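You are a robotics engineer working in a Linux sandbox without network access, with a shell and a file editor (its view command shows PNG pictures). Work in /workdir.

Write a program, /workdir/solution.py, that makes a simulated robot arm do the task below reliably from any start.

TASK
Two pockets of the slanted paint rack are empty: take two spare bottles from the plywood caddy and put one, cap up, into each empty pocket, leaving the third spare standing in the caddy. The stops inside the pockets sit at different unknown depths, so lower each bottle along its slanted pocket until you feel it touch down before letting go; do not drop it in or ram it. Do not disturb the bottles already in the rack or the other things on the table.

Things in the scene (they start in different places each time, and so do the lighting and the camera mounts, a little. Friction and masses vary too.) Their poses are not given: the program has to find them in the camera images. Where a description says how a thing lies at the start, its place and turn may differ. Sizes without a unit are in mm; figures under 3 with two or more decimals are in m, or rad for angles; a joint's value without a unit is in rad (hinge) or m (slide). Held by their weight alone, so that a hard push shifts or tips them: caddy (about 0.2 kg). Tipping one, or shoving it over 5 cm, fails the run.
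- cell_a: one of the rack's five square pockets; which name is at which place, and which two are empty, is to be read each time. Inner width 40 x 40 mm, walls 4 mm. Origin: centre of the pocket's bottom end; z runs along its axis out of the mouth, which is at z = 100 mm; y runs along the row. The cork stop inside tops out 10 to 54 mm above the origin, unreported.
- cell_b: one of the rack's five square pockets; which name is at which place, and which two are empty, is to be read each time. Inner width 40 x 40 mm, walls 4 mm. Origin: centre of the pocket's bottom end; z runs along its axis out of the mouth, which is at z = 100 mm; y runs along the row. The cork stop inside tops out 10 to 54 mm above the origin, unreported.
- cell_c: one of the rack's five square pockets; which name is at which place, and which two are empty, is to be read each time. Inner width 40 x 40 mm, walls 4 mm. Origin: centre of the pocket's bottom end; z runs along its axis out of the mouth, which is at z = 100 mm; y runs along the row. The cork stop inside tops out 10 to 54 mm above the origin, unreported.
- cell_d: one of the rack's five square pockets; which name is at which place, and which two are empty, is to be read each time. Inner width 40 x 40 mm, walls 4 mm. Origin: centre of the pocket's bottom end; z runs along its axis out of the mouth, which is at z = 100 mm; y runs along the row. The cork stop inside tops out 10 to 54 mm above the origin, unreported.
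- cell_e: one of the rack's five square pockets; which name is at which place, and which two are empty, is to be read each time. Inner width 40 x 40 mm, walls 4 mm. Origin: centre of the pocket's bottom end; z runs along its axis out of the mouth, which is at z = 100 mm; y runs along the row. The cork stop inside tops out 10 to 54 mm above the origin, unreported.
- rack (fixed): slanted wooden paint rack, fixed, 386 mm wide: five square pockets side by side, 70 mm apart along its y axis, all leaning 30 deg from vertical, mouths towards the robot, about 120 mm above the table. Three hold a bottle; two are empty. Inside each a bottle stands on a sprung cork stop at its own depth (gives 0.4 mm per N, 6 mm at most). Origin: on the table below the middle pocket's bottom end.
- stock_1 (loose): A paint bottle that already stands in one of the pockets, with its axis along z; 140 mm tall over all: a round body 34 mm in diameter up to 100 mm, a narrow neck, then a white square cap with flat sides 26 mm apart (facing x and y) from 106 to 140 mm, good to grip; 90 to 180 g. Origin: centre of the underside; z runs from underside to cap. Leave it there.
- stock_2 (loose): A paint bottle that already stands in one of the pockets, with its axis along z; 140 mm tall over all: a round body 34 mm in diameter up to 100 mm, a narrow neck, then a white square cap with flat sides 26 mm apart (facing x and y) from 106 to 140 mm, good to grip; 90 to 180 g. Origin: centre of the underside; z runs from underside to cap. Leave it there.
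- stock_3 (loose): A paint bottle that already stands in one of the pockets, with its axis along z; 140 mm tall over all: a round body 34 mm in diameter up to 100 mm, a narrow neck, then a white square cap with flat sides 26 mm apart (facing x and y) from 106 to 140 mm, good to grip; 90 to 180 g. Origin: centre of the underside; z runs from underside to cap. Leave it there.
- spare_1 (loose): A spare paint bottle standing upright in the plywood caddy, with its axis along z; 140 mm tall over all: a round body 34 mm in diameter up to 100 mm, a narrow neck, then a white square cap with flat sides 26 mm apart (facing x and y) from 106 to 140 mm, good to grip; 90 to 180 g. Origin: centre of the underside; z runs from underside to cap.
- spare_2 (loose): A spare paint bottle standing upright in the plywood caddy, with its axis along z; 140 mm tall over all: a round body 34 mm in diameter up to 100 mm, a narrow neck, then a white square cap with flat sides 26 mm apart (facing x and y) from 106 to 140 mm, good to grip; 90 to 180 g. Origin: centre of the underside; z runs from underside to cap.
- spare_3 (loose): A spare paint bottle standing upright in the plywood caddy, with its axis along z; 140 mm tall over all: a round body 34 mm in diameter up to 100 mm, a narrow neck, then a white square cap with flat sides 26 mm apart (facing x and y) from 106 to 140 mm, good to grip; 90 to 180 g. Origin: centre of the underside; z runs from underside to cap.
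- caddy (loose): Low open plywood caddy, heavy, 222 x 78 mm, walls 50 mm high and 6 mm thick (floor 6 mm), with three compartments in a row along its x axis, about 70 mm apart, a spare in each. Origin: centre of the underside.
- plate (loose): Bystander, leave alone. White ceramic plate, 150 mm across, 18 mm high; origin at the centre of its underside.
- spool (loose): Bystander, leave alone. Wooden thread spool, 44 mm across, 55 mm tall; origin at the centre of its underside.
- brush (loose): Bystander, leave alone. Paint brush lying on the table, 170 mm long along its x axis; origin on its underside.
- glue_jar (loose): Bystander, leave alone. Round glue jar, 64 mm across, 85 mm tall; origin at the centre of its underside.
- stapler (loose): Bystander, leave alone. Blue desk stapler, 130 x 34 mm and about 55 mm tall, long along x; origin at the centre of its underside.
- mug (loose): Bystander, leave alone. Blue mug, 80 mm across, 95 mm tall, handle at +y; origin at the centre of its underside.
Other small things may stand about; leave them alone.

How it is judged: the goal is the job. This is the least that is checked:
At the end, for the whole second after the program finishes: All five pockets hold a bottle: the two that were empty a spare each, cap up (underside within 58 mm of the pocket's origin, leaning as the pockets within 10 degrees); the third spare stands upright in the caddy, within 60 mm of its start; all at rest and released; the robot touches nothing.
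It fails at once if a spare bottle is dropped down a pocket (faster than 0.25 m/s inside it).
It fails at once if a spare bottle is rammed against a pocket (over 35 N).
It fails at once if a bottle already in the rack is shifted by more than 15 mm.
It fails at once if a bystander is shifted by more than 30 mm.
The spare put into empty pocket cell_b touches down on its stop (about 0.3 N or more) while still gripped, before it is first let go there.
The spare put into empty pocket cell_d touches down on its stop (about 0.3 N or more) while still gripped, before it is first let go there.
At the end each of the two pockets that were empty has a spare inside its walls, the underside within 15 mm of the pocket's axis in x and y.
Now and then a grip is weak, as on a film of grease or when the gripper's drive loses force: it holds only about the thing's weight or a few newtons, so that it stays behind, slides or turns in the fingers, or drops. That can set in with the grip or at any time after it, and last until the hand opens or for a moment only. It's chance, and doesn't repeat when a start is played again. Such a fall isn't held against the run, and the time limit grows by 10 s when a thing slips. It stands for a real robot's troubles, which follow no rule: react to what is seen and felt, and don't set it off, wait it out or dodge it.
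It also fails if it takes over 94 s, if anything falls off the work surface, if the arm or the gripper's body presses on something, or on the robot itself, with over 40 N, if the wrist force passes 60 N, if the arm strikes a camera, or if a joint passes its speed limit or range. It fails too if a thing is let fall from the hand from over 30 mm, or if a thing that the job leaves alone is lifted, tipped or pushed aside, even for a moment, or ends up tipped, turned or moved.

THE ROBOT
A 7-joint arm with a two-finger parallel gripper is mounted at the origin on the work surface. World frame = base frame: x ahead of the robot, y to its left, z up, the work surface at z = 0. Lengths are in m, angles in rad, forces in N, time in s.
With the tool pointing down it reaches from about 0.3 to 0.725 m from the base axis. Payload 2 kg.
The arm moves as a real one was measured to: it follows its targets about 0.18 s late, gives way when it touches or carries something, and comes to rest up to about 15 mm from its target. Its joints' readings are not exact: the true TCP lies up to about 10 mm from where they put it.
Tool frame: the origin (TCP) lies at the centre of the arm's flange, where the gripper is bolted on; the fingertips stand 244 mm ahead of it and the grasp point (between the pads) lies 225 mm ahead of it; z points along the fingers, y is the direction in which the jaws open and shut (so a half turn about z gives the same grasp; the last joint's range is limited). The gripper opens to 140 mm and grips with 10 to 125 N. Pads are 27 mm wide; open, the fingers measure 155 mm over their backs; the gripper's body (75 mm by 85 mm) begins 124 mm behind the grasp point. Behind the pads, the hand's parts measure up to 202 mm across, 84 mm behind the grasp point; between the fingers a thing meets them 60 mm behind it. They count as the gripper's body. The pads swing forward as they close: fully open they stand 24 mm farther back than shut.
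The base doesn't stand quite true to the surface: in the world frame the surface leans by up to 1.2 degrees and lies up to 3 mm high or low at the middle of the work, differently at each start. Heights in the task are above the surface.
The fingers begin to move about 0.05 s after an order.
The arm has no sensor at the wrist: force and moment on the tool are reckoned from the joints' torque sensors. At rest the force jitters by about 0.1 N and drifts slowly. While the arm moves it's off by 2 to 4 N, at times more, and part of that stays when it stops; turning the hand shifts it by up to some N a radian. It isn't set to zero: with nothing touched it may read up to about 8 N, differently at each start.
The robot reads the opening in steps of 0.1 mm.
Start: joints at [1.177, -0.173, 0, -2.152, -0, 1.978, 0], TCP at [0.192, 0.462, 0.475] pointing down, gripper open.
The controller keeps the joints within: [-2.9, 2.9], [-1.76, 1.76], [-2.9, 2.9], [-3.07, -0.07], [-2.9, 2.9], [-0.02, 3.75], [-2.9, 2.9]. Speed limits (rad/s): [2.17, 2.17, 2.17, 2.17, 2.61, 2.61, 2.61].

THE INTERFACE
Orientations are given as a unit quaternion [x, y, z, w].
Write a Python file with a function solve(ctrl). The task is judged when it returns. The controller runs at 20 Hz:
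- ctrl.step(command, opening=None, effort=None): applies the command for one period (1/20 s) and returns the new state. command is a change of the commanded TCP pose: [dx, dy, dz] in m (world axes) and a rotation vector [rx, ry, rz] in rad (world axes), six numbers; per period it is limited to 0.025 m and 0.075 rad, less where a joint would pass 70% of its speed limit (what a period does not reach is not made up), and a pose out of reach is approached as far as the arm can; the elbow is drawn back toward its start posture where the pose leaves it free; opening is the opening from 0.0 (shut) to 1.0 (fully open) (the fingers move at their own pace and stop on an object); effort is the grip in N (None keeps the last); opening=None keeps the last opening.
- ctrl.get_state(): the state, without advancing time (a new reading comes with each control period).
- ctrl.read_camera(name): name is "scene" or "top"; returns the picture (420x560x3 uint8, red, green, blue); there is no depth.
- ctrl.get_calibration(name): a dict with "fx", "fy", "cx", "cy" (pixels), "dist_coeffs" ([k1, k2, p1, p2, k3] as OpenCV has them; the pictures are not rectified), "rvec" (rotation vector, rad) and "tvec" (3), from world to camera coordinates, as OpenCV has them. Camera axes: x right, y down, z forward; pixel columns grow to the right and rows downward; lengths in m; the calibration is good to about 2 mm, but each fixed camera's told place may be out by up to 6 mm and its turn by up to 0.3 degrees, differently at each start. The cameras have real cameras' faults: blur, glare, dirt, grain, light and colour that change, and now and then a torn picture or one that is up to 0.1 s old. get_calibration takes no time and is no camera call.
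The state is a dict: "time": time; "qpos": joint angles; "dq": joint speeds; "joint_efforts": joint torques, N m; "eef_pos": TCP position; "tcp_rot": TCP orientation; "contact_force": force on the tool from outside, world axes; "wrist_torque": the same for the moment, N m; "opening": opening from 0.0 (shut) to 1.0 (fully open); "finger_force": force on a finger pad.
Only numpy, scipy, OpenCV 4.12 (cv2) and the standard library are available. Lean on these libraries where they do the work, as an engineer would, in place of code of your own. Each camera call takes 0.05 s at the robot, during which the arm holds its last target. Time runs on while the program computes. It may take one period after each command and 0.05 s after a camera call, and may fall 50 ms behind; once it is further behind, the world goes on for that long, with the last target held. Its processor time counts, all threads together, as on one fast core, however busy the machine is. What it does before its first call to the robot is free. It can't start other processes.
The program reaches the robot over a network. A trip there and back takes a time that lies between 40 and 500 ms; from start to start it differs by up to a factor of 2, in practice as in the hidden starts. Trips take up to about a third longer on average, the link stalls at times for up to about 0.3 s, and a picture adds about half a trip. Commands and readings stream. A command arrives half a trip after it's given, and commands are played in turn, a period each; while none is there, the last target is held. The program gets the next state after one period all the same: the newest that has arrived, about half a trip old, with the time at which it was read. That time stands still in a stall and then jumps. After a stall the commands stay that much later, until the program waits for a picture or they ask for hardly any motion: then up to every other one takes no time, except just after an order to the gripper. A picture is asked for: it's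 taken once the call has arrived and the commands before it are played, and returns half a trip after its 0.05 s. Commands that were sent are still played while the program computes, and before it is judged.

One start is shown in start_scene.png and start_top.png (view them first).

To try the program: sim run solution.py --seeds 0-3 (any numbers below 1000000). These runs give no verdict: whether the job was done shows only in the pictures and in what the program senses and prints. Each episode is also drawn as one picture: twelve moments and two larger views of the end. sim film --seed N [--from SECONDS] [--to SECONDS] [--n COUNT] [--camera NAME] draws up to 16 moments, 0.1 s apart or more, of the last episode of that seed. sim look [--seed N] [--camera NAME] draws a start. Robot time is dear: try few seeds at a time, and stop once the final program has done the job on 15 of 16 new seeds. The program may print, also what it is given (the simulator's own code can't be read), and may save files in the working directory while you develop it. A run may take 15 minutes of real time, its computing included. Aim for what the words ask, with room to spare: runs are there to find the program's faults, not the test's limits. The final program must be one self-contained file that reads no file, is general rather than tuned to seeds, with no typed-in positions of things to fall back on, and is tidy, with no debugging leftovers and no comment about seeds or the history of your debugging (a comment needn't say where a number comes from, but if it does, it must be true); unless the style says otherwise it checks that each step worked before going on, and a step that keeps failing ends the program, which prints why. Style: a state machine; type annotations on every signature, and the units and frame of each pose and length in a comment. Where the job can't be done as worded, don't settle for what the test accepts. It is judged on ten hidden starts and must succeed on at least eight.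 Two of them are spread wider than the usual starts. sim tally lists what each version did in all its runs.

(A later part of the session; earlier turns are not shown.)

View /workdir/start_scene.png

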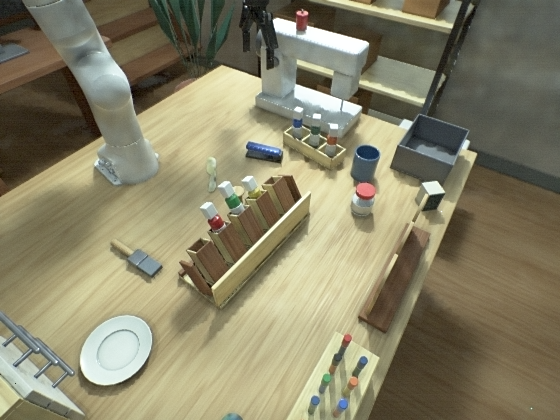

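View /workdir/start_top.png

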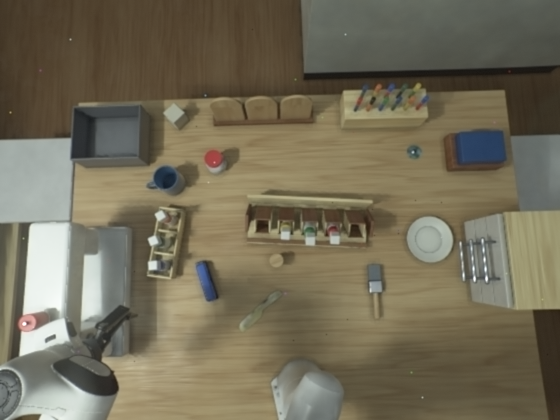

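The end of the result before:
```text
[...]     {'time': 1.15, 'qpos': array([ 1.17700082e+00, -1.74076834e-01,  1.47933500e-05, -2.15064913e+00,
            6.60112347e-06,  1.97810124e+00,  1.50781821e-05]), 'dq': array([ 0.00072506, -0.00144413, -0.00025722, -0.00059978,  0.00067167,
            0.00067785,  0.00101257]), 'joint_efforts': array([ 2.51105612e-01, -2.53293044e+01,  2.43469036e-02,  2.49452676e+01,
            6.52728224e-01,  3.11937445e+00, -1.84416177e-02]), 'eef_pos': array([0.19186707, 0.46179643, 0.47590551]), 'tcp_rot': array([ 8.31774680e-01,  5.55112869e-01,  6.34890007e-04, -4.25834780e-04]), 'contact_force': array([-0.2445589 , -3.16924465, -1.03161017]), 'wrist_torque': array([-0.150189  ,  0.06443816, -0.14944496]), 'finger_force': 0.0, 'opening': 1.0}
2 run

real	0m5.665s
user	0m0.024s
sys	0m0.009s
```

```bash
cd /workdir; mv data/g_1799219745.382.pkl data/s0.pkl; mv data/g_1799219745.686.pkl data/s1.pkl
sed -i "s/; print(d\['cal'\]); print(d\['st'\])//; s/time.time():.3f}/time.time():.5f}/" dev/grab.py
sim run dev/grab.py --seeds 2-15 > /tmp/o.txt; python3 - <<'E'
import re,os
t=open('/tmp/o.txt').read()
for s,f,r in re.findall(r'seed (\d+):.*?(/workdir/data/g_\S+pkl)([^\n]*)',t,re.S):
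    os.rename(f,f'/workdir/data/s{s}.pkl'); print(s,r)
import pickle,cv2,numpy as np
for s in range(16):
    d=pickle.load(open(f'/workdir/data/s{s}.pkl','rb'))
    print(s,[ (-cv2.Rodrigues(c['rvec'])[0].T@c['tvec']).round(3) for c in d['cal'].values()])
def m(s,n): 
    d=pickle.load(open(f'/workdir/data/s{s}.pkl','rb')); return np.mean(d['img'][n],0).astype(np.uint8)[...,::-1]
cv2.imwrite('/tmp/a.png',np.vstack([np.hstack([cv2.resize(m(s,'scene')[110:390,150:400],None,fx=3,fy=3,interpolation=cv2.INTER_CUBIC) for s in r]) for r in [(0,3),(4,8)]]))
cv2.imwrite('/tmp/b.png',np.vstack([cv2.resize(m(s,'top')[130:280,130:440],None,fx=4,fy=4,interpolation=cv2.INTER_CUBIC) for s in (0,3,11)]))
E
```

View /tmp/a.png

View /tmp/b.png

```text
2  [0.    0.133 0.3   0.467 0.642 0.792 0.967 1.125 1.3  ]
3  [0.    0.117 0.283 0.45  0.6   0.767 0.917 1.083 1.25 ]
4  [0.    0.125 0.267 0.408 0.558 0.7   0.85  0.992 1.133]
5  [0.    0.1   0.225 0.35  0.483 0.608 0.725 0.858 0.975]
6  [0.    0.117 0.267 0.417 0.567 0.717 0.867 1.217 1.367]
7  [0.    0.117 0.267 0.425 0.575 0.733 0.883 1.025 1.183]
8  [0.    0.125 0.267 0.417 0.558 0.717 0.858 1.    1.15 ]
9  [0.    0.125 0.275 0.433 0.592 0.725 0.908 1.067 1.225]
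10  [0.    0.117 0.258 0.408 0.55  0.692 0.842 1.075 1.225]
11  [0.    0.108 0.242 0.375 0.508 0.642 0.775 0.917 1.042]
12  [0.    0.108 0.233 0.367 0.5   0.633 0.767 0.9   1.025]
13  [0.    0.125 0.275 0.425 0.575 0.725 0.883 1.033 1.183]
14  [0.    0.108 0.25  0.392 0.525 0.667 0.8   0.933 1.067]
15  [0.    0.108 0.233 0.358 0.492 0.617 0.75  0.875 1.008]
0 [array([ 0.871, -0.477,  0.786]), array([0.377, 0.038, 1.203])]
1 [array([ 0.886, -0.489,  0.745]), array([0.379, 0.064, 1.224])]
2 [array([ 0.888, -0.473,  0.768]), array([0.366, 0.062, 1.226])]
3 [array([ 0.874, -0.482,  0.778]), array([0.359, 0.055, 1.223])]
4 [array([ 0.896, -0.45 ,  0.776]), array([0.374, 0.053, 1.23 ])]
5 [array([ 0.878, -0.494,  0.765]), array([0.369, 0.053, 1.212])]
6 [array([ 0.884, -0.477,  0.777]), array([0.413, 0.044, 1.219])]
7 [array([ 0.858, -0.498,  0.746]), array([0.344, 0.033, 1.206])]
8 [array([ 0.91 , -0.468,  0.748]), array([0.399, 0.073, 1.218])]
9 [array([ 0.889, -0.456,  0.76 ]), array([0.386, 0.07 , 1.228])]
10 [array([ 0.885, -0.469,  0.766]), array([0.412, 0.043, 1.235])]
11 [array([ 0.86 , -0.447,  0.777]), array([0.356, 0.062, 1.229])]
12 [array([ 0.867, -0.455,  0.796]), array([0.362, 0.081, 1.214])]
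13 [array([ 0.904, -0.471,  0.771]), array([0.407, 0.053, 1.23 ])]
14 [array([ 0.883, -0.473,  0.776]), array([0.379, 0.071, 1.218])]
15 [array([ 0.87 , -0.504,  0.751]), array([0.362, 0.047, 1.224])]
```

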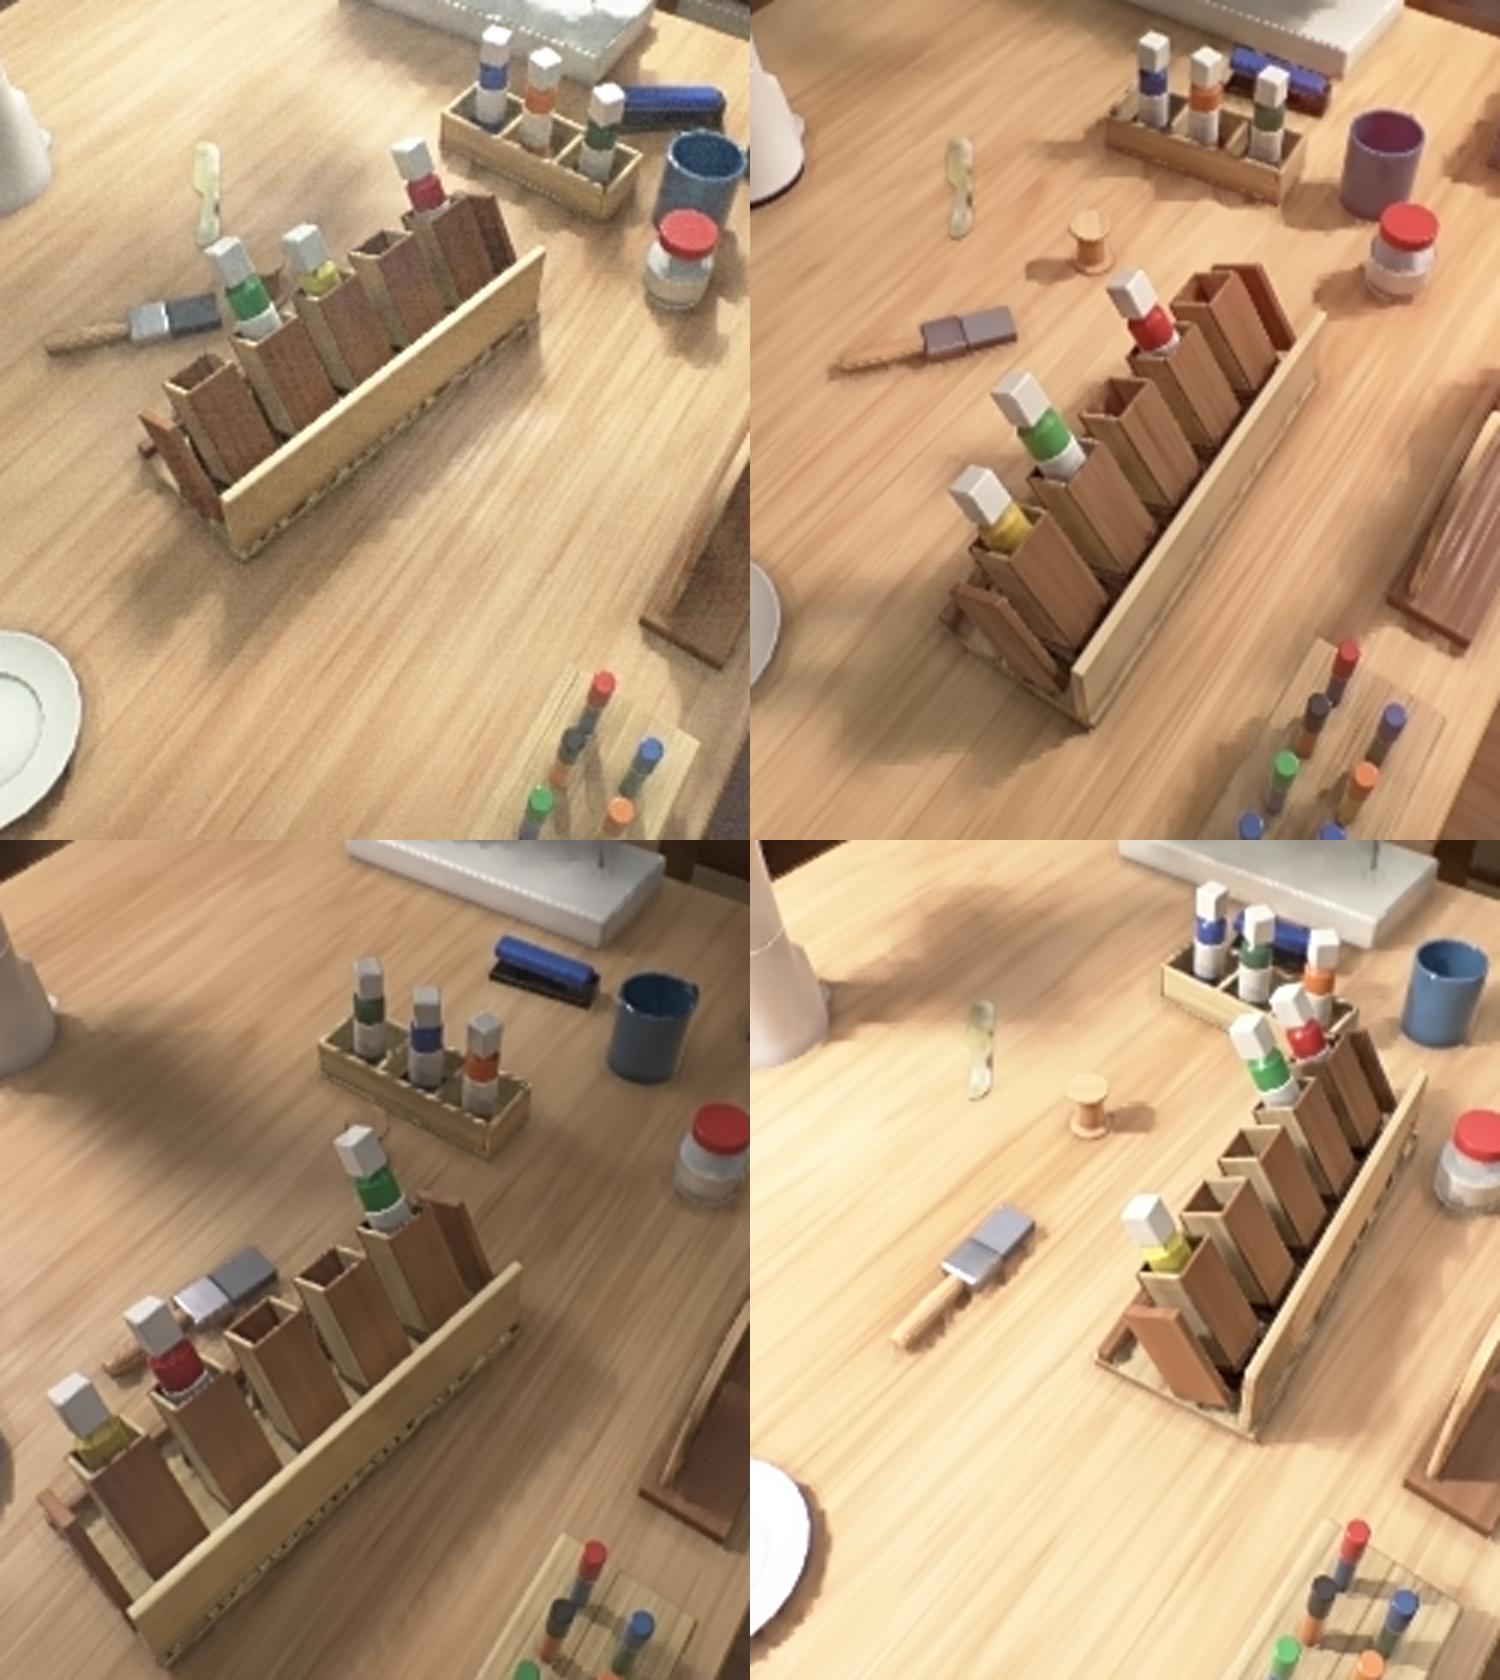

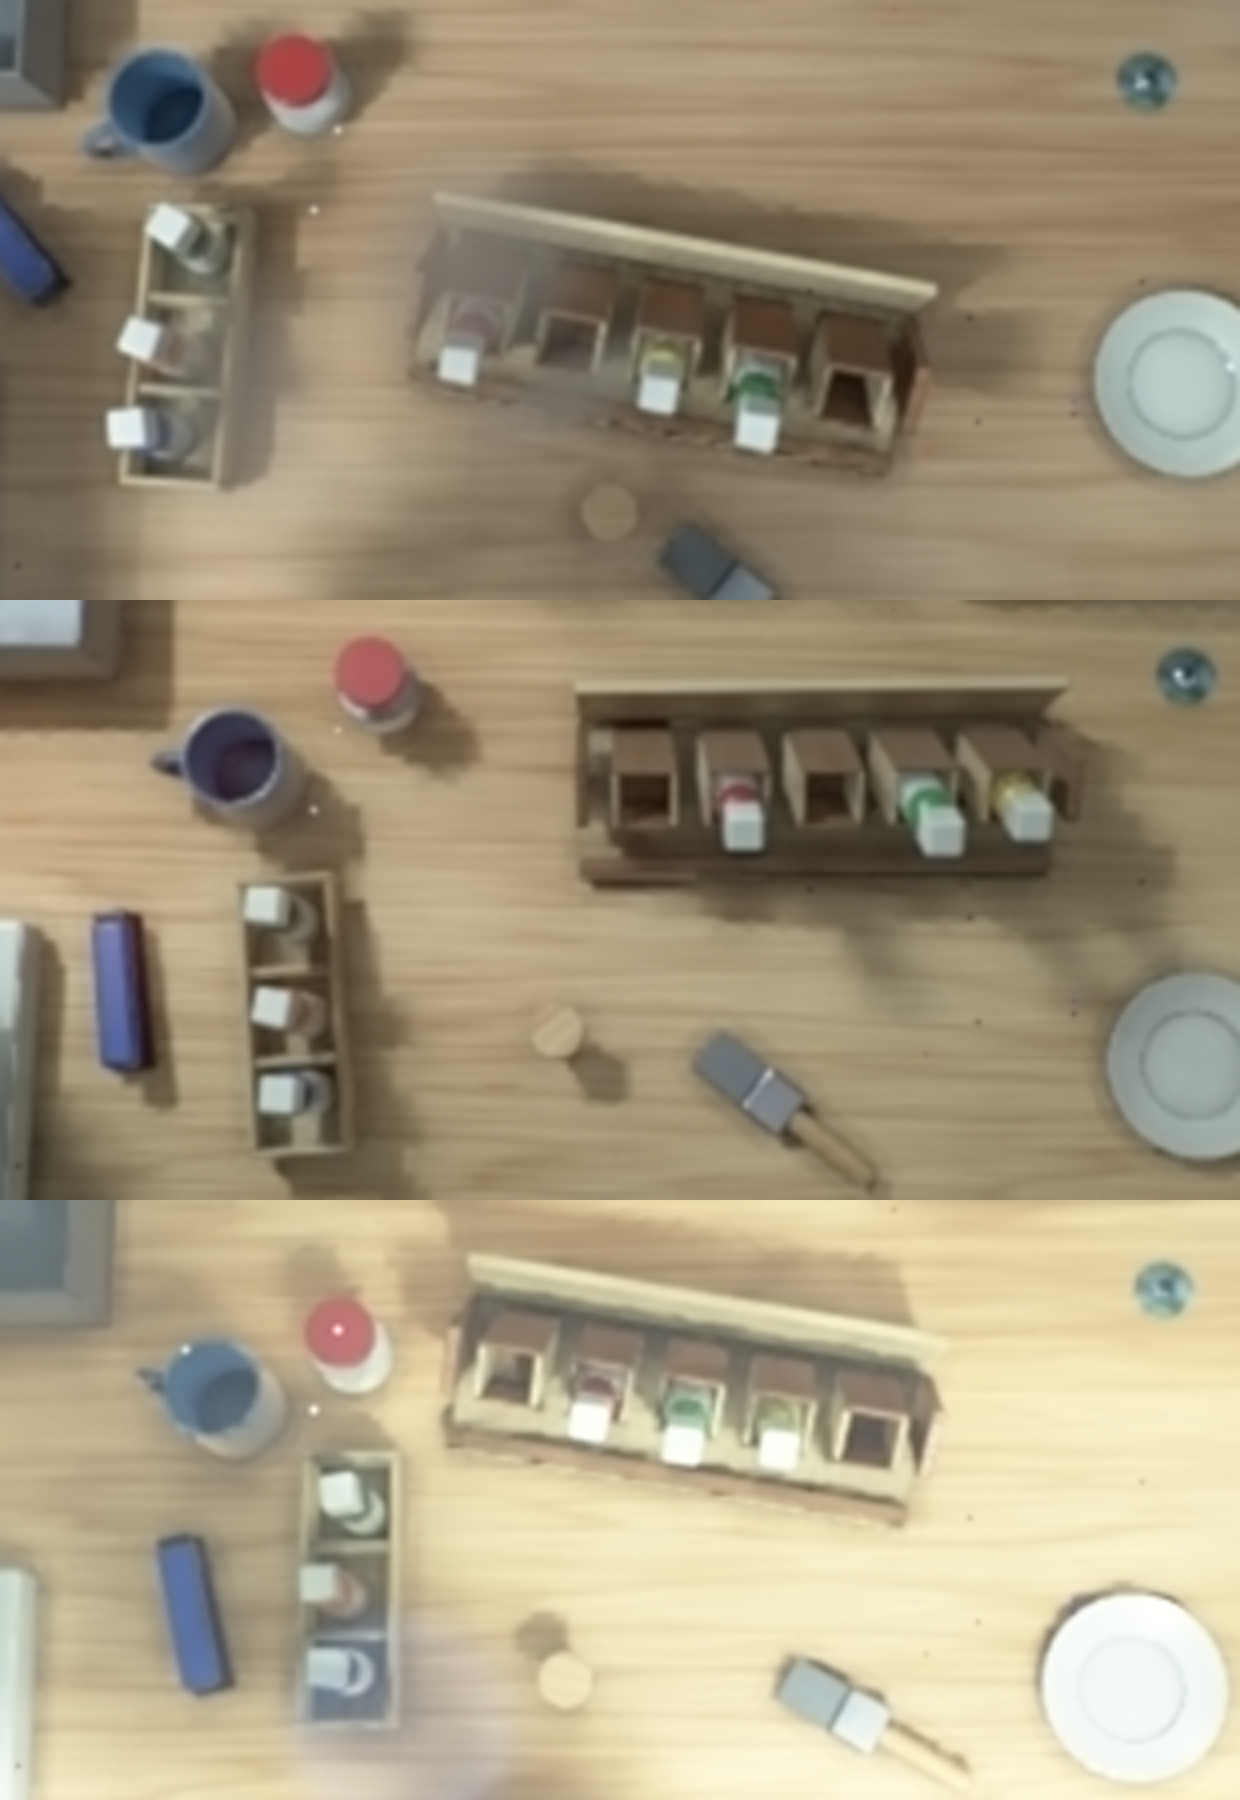

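```bash
cd /workdir; cat > dev/tri.py <<'E'
import pickle,cv2,numpy as np
d=pickle.load(open('data/s3.pkl','rb'))
def ray(n,uv):
    c=d['cal'][n];K=np.array([[c['fx'],0,c['cx']],[0,c['fy'],c['cy']],[0,0,1]]);R=cv2.Rodrigues(c['rvec'])[0]
    p=cv2.undistortPoints(np.array([[uv]],float),K,c['dist_coeffs'])[0,0];v=R.T@np.r_[p,1]
    return -R.T@c['tvec'],v/np.linalg.norm(v)
def tri(a,b):
    a=((a[0]-750+.5)/3-.5+150,(a[1]+.5)/3-.5+110);b=((b[0]+.5)/4-.5+130,(b[1]-600+.5)/4-.5+130)
    o1,v1=ray('scene',a);o2,v2=ray('top',b);t=np.linalg.lstsq(np.c_[v1,-v2],o2-o1,rcond=None)[0]
    return (o1+t[0]*v1).round(4),(o2+t[1]*v2).round(4)
print('board R',tri((1078,673),(1066,684)));print('board L',tri((1323,314),(576,688)))
print('mouth mid',tri((1114,399),(832,796)));print('mouth L',tri((1201,288),(645,797)))
print('cheek R top far',tri((985,597),(1082,765)),tri((955,586),(1075,817)))
print('base R front',tri((941,620),(1050,876)))
print('cap',tri((1153,39),(278,1094)),tri((1272,72),(262,905)))
E
python3 dev/tri.py; python3 - <<'E'
import pickle,cv2,numpy as np
def m(s,n): 
    d=pickle.load(open(f'/workdir/data/s{s}.pkl','rb')); return np.mean(d['img'][n],0).astype(np.uint8)[...,::-1]
a=cv2.resize(m(8,'scene')[210:320,250:360],None,fx=8,fy=8,interpolation=cv2.INTER_CUBIC)
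b=cv2.resize(m(3,'scene')[100:210,250:360],None,fx=8,fy=8,interpolation=cv2.INTER_CUBIC)
cv2.imwrite('/tmp/a.png',np.hstack([a,b]))
E
```

View /tmp/a.png

```text
board R (array([ 0.6989, -0.2834,  0.0966]), array([ 0.6965, -0.2856,  0.0965]))
board L (array([0.6861, 0.0966, 0.0973]), array([0.6849, 0.0958, 0.0969]))
mouth mid (array([ 0.5984, -0.0993,  0.1225]), array([ 0.5978, -0.0998,  0.1224]))
mouth L (array([0.5924, 0.0398, 0.1237]), array([0.5937, 0.0408, 0.1239]))
cheek R top far (array([ 0.6245, -0.2868,  0.1285]), array([ 0.6245, -0.2868,  0.1285])) (array([ 0.5924, -0.2851,  0.1041]), array([ 0.5895, -0.2881,  0.1045]))
base R front (array([ 0.5649, -0.2867,  0.0149]), array([ 0.5581, -0.2938,  0.0158]))
cap (array([0.3654, 0.3025, 0.1418]), array([0.3654, 0.3024, 0.1418])) (array([0.5021, 0.3197, 0.1463]), array([0.5026, 0.3201, 0.1464]))
```

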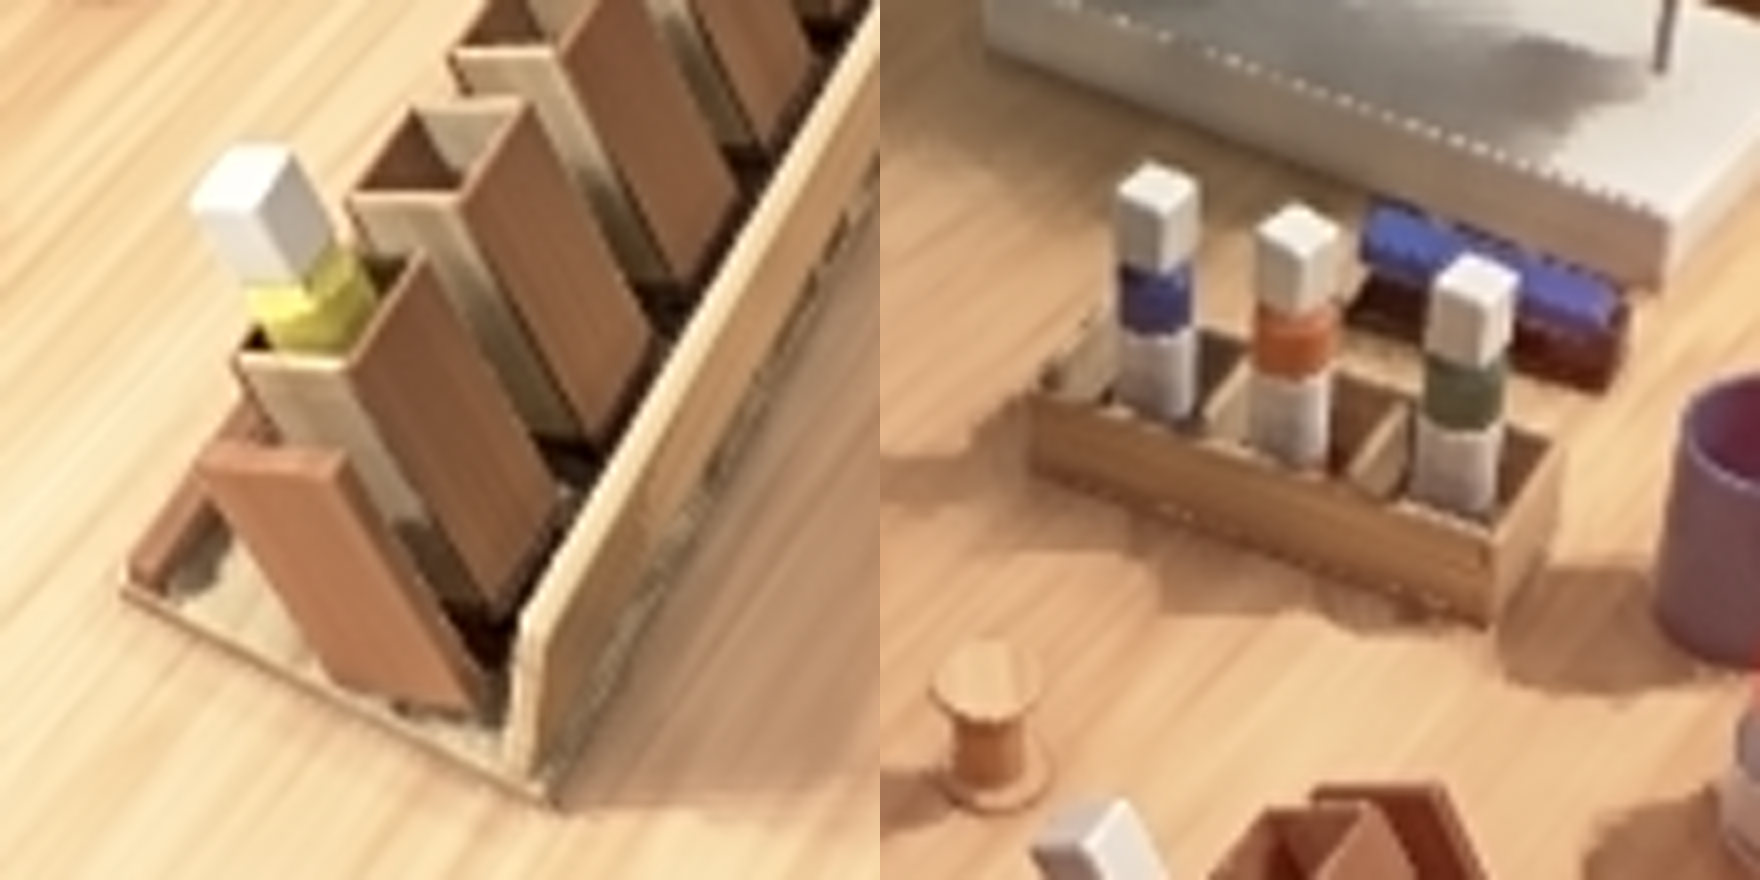

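```bash
cd /workdir; cat > dev/vis.py <<'E'
from __future__ import annotations
import itertools
from dataclasses import dataclass
from typing import Callable, Sequence
import cv2, numpy as np
from scipy.optimize import minimize
from scipy.spatial.transform import Rotation
Array=np.ndarray
EX,EY,EZ=np.eye(3)

@dataclass(frozen=True)
class Pose:
    rot: Array
    pos: Array
    def __matmul__(self,o): return Pose(self.rot@o.rot,self.apply(o.pos))
    def apply(self,p): return np.asarray(p)@self.rot.T+self.pos
    def inverse(self): return Pose(self.rot.T,-self.rot.T@self.pos)
def turn(v): return cv2.Rodrigues(np.asarray(v,float))[0]
def pose(x=0.,y=0.,z=0.,yaw=0.): return Pose(turn(yaw*EZ),np.array([x,y,z],float))

class Camera:
    def __init__(s,c):
        s.rot=turn(c['rvec']); s.centre=-s.rot.T@np.asarray(c['tvec'])
        s.focal=np.array([c['fx'],c['fy']]); s.pp=np.array([c['cx'],c['cy']]); s.dist=np.asarray(c['dist_coeffs'])
    def project(s,p):
        q=(p-s.centre)@s.rot.T; xy=q[...,:2]/q[...,2:]
        r2=(xy**2).sum(-1,keepdims=True); k1,k2,p1,p2,k3=s.dist
        return xy*(1+r2*(k1+r2*(k2+r2*k3)))*s.focal+s.pp
ZOOM=2
class View:
    def __init__(s,cam,img):
        s.camera=cam; s.image=img.astype(np.float32)
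        g=np.log(s.image+0.25*s.image.mean())
        g=cv2.resize(g,None,fx=ZOOM,fy=ZOOM,interpolation=cv2.INTER_CUBIC)
        g=cv2.GaussianBlur(g,(0,0),0.9)
        gx=cv2.Sobel(g,-1,1,0,scale=ZOOM/8); gy=cv2.Sobel(g,-1,0,1,scale=ZOOM/8)
        # colour differences count more than brightness
        M=(np.eye(3)*2.5-1.5/3).astype(np.float32)
        gx=cv2.transform(gx,M);gy=cv2.transform(gy,M)
        one=np.ones((1,3),np.float32)
        xx,xy,yy=(cv2.transform(a*b,one) for a,b in((gx,gx),(gx,gy),(gy,gy)))
        mag=np.sqrt(xx+yy)+1e-6
        s.fine=np.dstack([xx-yy,2*xy])/(mag*(mag+0.3))[...,None]
        s.coarse=cv2.GaussianBlur(np.dstack([xx-yy,2*xy])/(mag*(mag+0.1))[...,None],(0,0),1.2*ZOOM)
    def response(s,p,t,coarse=False):
        uv=s.camera.project(p); d=s.camera.project(p+1e-3*t)-uv
        m=((uv+.5)*ZOOM-.5).astype(np.float32).reshape(-1,p.shape[-2],2)
        o=cv2.remap(s.coarse if coarse else s.fine,m,None,cv2.INTER_LINEAR).reshape(uv.shape)
        dx,dy=d[...,0],d[...,1]
        return (o[...,0]*(dy*dy-dx*dx)-o[...,1]*2*dx*dy)/(dx*dx+dy*dy+1e-12)

@dataclass(frozen=True)
class Box:
    frame: Pose
    half: Array
def box(frame,x,y,z):
    lo,hi=np.array([x,y,z]).T
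    return Box(frame@pose(*(lo+hi)/2),(hi-lo)/2)
def segment(a,b,step):
    a,b=np.asarray(a,float),np.asarray(b,float)
    L=np.linalg.norm(b-a); n=max(1,round(L/step)); f=(np.arange(n)[:,None]+.5)/n
    return np.stack([a+f*(b-a),np.tile((b-a)/L,(n,1))])
def place(fr,w): return np.stack([fr.apply(w[0]),w[1]@fr.rot.T])
def join(ws): return np.concatenate(list(ws),axis=1)
def box_wire(b,step):
    out=[]
    for ax in range(3):
        for s in itertools.product((-1,1),repeat=2):
            out.append(segment(np.insert(s,ax,-1)*b.half,np.insert(s,ax,1)*b.half,step))
    return place(b.frame,join(out))
def square(hx,hy,z,step):
    c=[(-hx,-hy,z),(hx,-hy,z),(hx,hy,z),(-hx,hy,z)]
    return join(segment(c[i-1],c[i],step) for i in range(4))
def visible(w,eye,boxes):
    keep=np.ones(w.shape[1],bool)
    for b in boxes:
        inv=b.frame.inverse(); p=inv.apply(w[0]); d=inv.apply(eye)-p+1e-12
        h=b.half-2e-4; t1,t2=(-h-p)/d,(h-p)/d
        keep&=np.maximum(np.minimum(t1,t2).max(1),0)>np.maximum(t1,t2).min(1)
    return w[:,keep]
LEAN=np.radians(30)
D=dict(bx0=.039,bx1=.047,bz=.094,by=.193,cy0=.183,cy1=.193,cx0=-.02,cx1=.02,cz=.095,px0=-.09,px1=.05,pz=.008,lx1=-.078,lz=.02,pw=.024)
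def pocket(i): return Pose(turn(-LEAN*EY),np.array([0,(i-2)*.07,.12-.1*np.cos(LEAN)]))
def rack_boxes(D=D):
    I=pose();w=D['pw']
    B=[box(pocket(i),(-w,w),(-w,w),(-.004,.1)) for i in range(5)]
    B.append(box(I,(D['bx0'],D['bx1']),(-D['by'],D['by']),(D['pz'],D['bz'])))
    for y in((D['cy0'],D['cy1']),(-D['cy1'],-D['cy0'])): B.append(box(pocket(2),(D['cx0'],D['cx1']),y,(-.01,D['cz'])))
    B.append(box(I,(D['px0'],D['px1']),(-.193,.193),(0,D['pz'])))
    B.append(box(I,(D['px0'],D['lx1']),(-.193,.193),(D['pz'],D['lz'])))
    return B
def rack_wire(eye,step,extra=(),D=D):
    B=rack_boxes(D)
    w=join([box_wire(b,step) for b in B[:5]]+[box_wire(b,step*2) for b in B[5:]]+[place(pocket(i),square(.02,.02,.1,step)) for i in range(5)])
    return visible(w,eye,B+list(extra))
def draw(view,w,roi,z=5,col=(0,255,0)):
    x0,y0,x1,y1=roi
    im=cv2.resize(view.image[y0:y1,x0:x1].clip(0,255).astype(np.uint8)[...,::-1],None,fx=z,fy=z,interpolation=cv2.INTER_CUBIC)
    for u in view.camera.project(w[0]):
        cv2.circle(im,tuple(np.round(((u-[x0,y0]+.5)*z-.5)*16).astype(int).tolist()),16,col,-1,cv2.LINE_AA,4)
    return im
def sweep(view,wire_at,xs,ys,yaws,step=.004):
    """dense search"""
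    res=[]
    cell=0.004
    pad=.24
    gx=np.arange(xs[0]-pad,xs[1]+pad,cell); gy=np.arange(ys[0]-pad,ys[1]+pad,cell)
    X,Y=np.meshgrid(gx,gy,indexing='ij'); n=round(pad/cell)
    layers={}
    def layer(k):
        if k not in layers:
            P=np.dstack([X,Y,np.full_like(X,k*.02)])
            layers[k]=[view.response(P,t,True).astype(np.float32) for t in(EX,(EX+EY)/2**.5)]
        return layers[k]
    for yaw in yaws:
        p,t=place(pose(yaw=yaw),wire_at)
        a=2*np.arctan2(t[:,1],t[:,0]); acc=np.zeros((len(gx)-2*n,len(gy)-2*n),np.float32)
        for (x,y,z),ang in zip(p,a):
            i,j=n+round(x/cell),n+round(y/cell); sl=np.s_[i:i+acc.shape[0],j:j+acc.shape[1]]
            c,s=layer(round(z/.02))
            acc+=np.float32(np.cos(ang))*c[sl]+np.float32(np.sin(ang))*s[sl]
        i,j=np.unravel_index(acc.argmax(),acc.shape)
        res.append((acc[i,j]/len(p),gx[n+i],gy[n+j],yaw))
    return sorted(res,reverse=True)
def climb(f,steps,tol=.02):
    steps=np.asarray(steps,float);n=len(steps)
    r=minimize(lambda v:-f(v*steps),np.zeros(n),method='Nelder-Mead',options=dict(initial_simplex=np.vstack([np.zeros(n),np.eye(n)])-1/(n+1),xatol=tol,fatol=1,maxfev=120*n))
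    return r.x*steps,-r.fun
def load(s):
    import pickle
    d=pickle.load(open(f'/workdir/data/s{s}.pkl','rb'))
    return [View(Camera(d['cal'][n]),np.median(d['img'][n][:3],0)) for n in('scene','top')]
E
cat > dev/t1.py <<'E'
from vis import *
import time,pickle
out={};ims=[]
for s in range(16):
    t0=time.time();V=load(s);t1=time.time()
    w=rack_wire(np.array([-.15,0,1.2]),.015); w=w[:,(w[0][:,2]>.07)&(abs(w[1][:,2])<.7)]
    r=sweep(V[1],w,(.35,.85),(-.4,.4),np.radians(np.arange(-45,46,3)));t2=time.time()
    P=pose(r[0][1],r[0][2],0,r[0][3]); mis=0
    W=[rack_wire(P.inverse().apply(v.camera.centre),.006) for v in V]
    nrm=np.cross(V[0].camera.centre-P.pos,V[1].camera.centre-P.pos);nrm/=np.linalg.norm(nrm)
    def mk(q): return P@pose(z=.1)@Pose(turn(q[3:6]),q[:3])@pose(z=-.1)
    def f(q,c):
        Q=mk(q);sc=0
        for v,w,sg in zip(V,W,(1,-1)):
            p,t=place(Q,w); sc+=v.response(p+sg*q[6]*nrm,t,c).mean()
        return sc/2
    q=np.zeros(7)
    d,sc=climb(lambda d:f(q+np.r_[d[:3],0,0,d[3:]],True),[.006,.006,.006,.03,.003],.05);q=q+np.r_[d[:3],0,0,d[3:]]
    for k in range(2):
        d,sc=climb(lambda d:f(q+d,False),[.002,.002,.002,.01,.01,.01,.001]);q=q+d
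    Q=mk(q);out[s]=(Q,q[6]*nrm)
    print(s,np.round(r[0],3),np.round([x[0] for x in r if abs(x[3]-r[0][3])>.2][0],3),Q.pos.round(4),np.degrees(Rotation.from_matrix(Q.rot).as_rotvec()).round(2),round(q[6]*1e3,1),round(sc,3),np.round([t1-t0,t2-t1,time.time()-t2],2))
    if s in(3,4):
        row=[]
        for v,w,sg in zip(V,W,(1,-1)):
            w=place(Q,w);w[0]+=sg*q[6]*nrm;c=v.camera.project(Q.apply([-.02,0,.06])).astype(int)
            row.append(draw(v,w,(c[0]-90,c[1]-85,c[0]+90,c[1]+85)))
        ims.append(np.hstack(row))
cv2.imwrite('/tmp/a.png',np.vstack(ims));pickle.dump(out,open('/tmp/racks.pkl','wb'))
E
cd dev; OMP_NUM_THREADS=1 python3 t1.py
```

View /tmp/a.png

```text
0 [ 0.308  0.542 -0.008 -0.209] 0.205 [ 0.5364 -0.0098  0.0109] [  0.3    0.31 -11.22] 3.7 0.222 [0.15 0.16 0.14]
1 [ 0.285  0.614 -0.144  0.157] 0.172 [ 0.6153 -0.1481 -0.0121] [ 0.22  0.65 10.35] 1.0 0.231 [0.11 0.16 0.14]
2 [ 0.313  0.518 -0.12  -0.157] 0.175 [ 0.5167 -0.1182  0.0067] [ 1.18  0.87 -9.18] 0.8 0.285 [0.1  0.16 0.14]
3 [ 0.333  0.646 -0.1    0.   ] 0.202 [ 0.6476 -0.0966  0.0025] [-0.48 -0.56  2.43] -1.5 0.297 [0.09 0.16 0.14]
4 [ 0.343  0.606 -0.18  -0.209] 0.256 [ 0.6047 -0.1755  0.0051] [ 0.04  0.99 -9.78] -0.5 0.279 [0.09 0.16 0.17]
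5 [ 0.311  0.582 -0.072 -0.105] 0.194 [ 0.5813 -0.0694 -0.0045] [ 1.06  0.55 -4.95] -0.2 0.285 [0.1  0.16 0.16]
6 [ 0.286  0.598 -0.184 -0.052] 0.169 [ 0.5971 -0.183   0.0024] [-0.26  0.38 -2.7 ] -2.1 0.236 [0.1  0.17 0.15]
7 [ 0.308  0.586 -0.156 -0.105] 0.207 [ 0.5812 -0.1503  0.0009] [ 0.57  2.15 -5.8 ] -1.7 0.275 [0.1  0.16 0.16]
8 [0.326 0.662 0.072 0.105] 0.231 [ 0.6609  0.0741 -0.0053] [0.01 1.39 6.58] -1.7 0.295 [0.08 0.16 0.15]
9 [ 0.301  0.59  -0.036  0.105] 0.165 [ 0.5841 -0.038   0.0086] [-0.63  0.89  6.37] 3.2 0.279 [0.08 0.15 0.14]
10 [ 0.318  0.582 -0.052 -0.157] 0.195 [ 0.5831 -0.0493  0.0043] [ 0.66  0.38 -8.27] -2.8 0.246 [0.08 0.16 0.14]
11 [ 0.272  0.65  -0.008 -0.209] 0.187 [ 0.651  -0.0082 -0.0049] [ -0.1    0.1  -10.73] 0.2 0.266 [0.09 0.15 0.14]
12 [ 0.292  0.63   0.036 -0.157] 0.213 [ 0.6266  0.0345 -0.0056] [-0.03  0.79 -7.54] 0.1 0.259 [0.09 0.16 0.13]
13 [ 0.288  0.666 -0.072 -0.105] 0.18 [ 0.6618 -0.073   0.0019] [ 0.01  1.51 -5.61] 3.8 0.283 [0.09 0.15 0.15]
14 [ 0.317  0.55  -0.116  0.157] 0.202 [ 0.5506 -0.1187  0.0022] [-0.87 -0.52  8.93] 0.5 0.228 [0.08 0.16 0.12]
15 [ 0.342  0.602 -0.032 -0.209] 0.262 [ 0.6042 -0.0312 -0.0057] [  0.69  -0.35 -10.47] 0.6 0.275 [0.09 0.16 0.13]
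```

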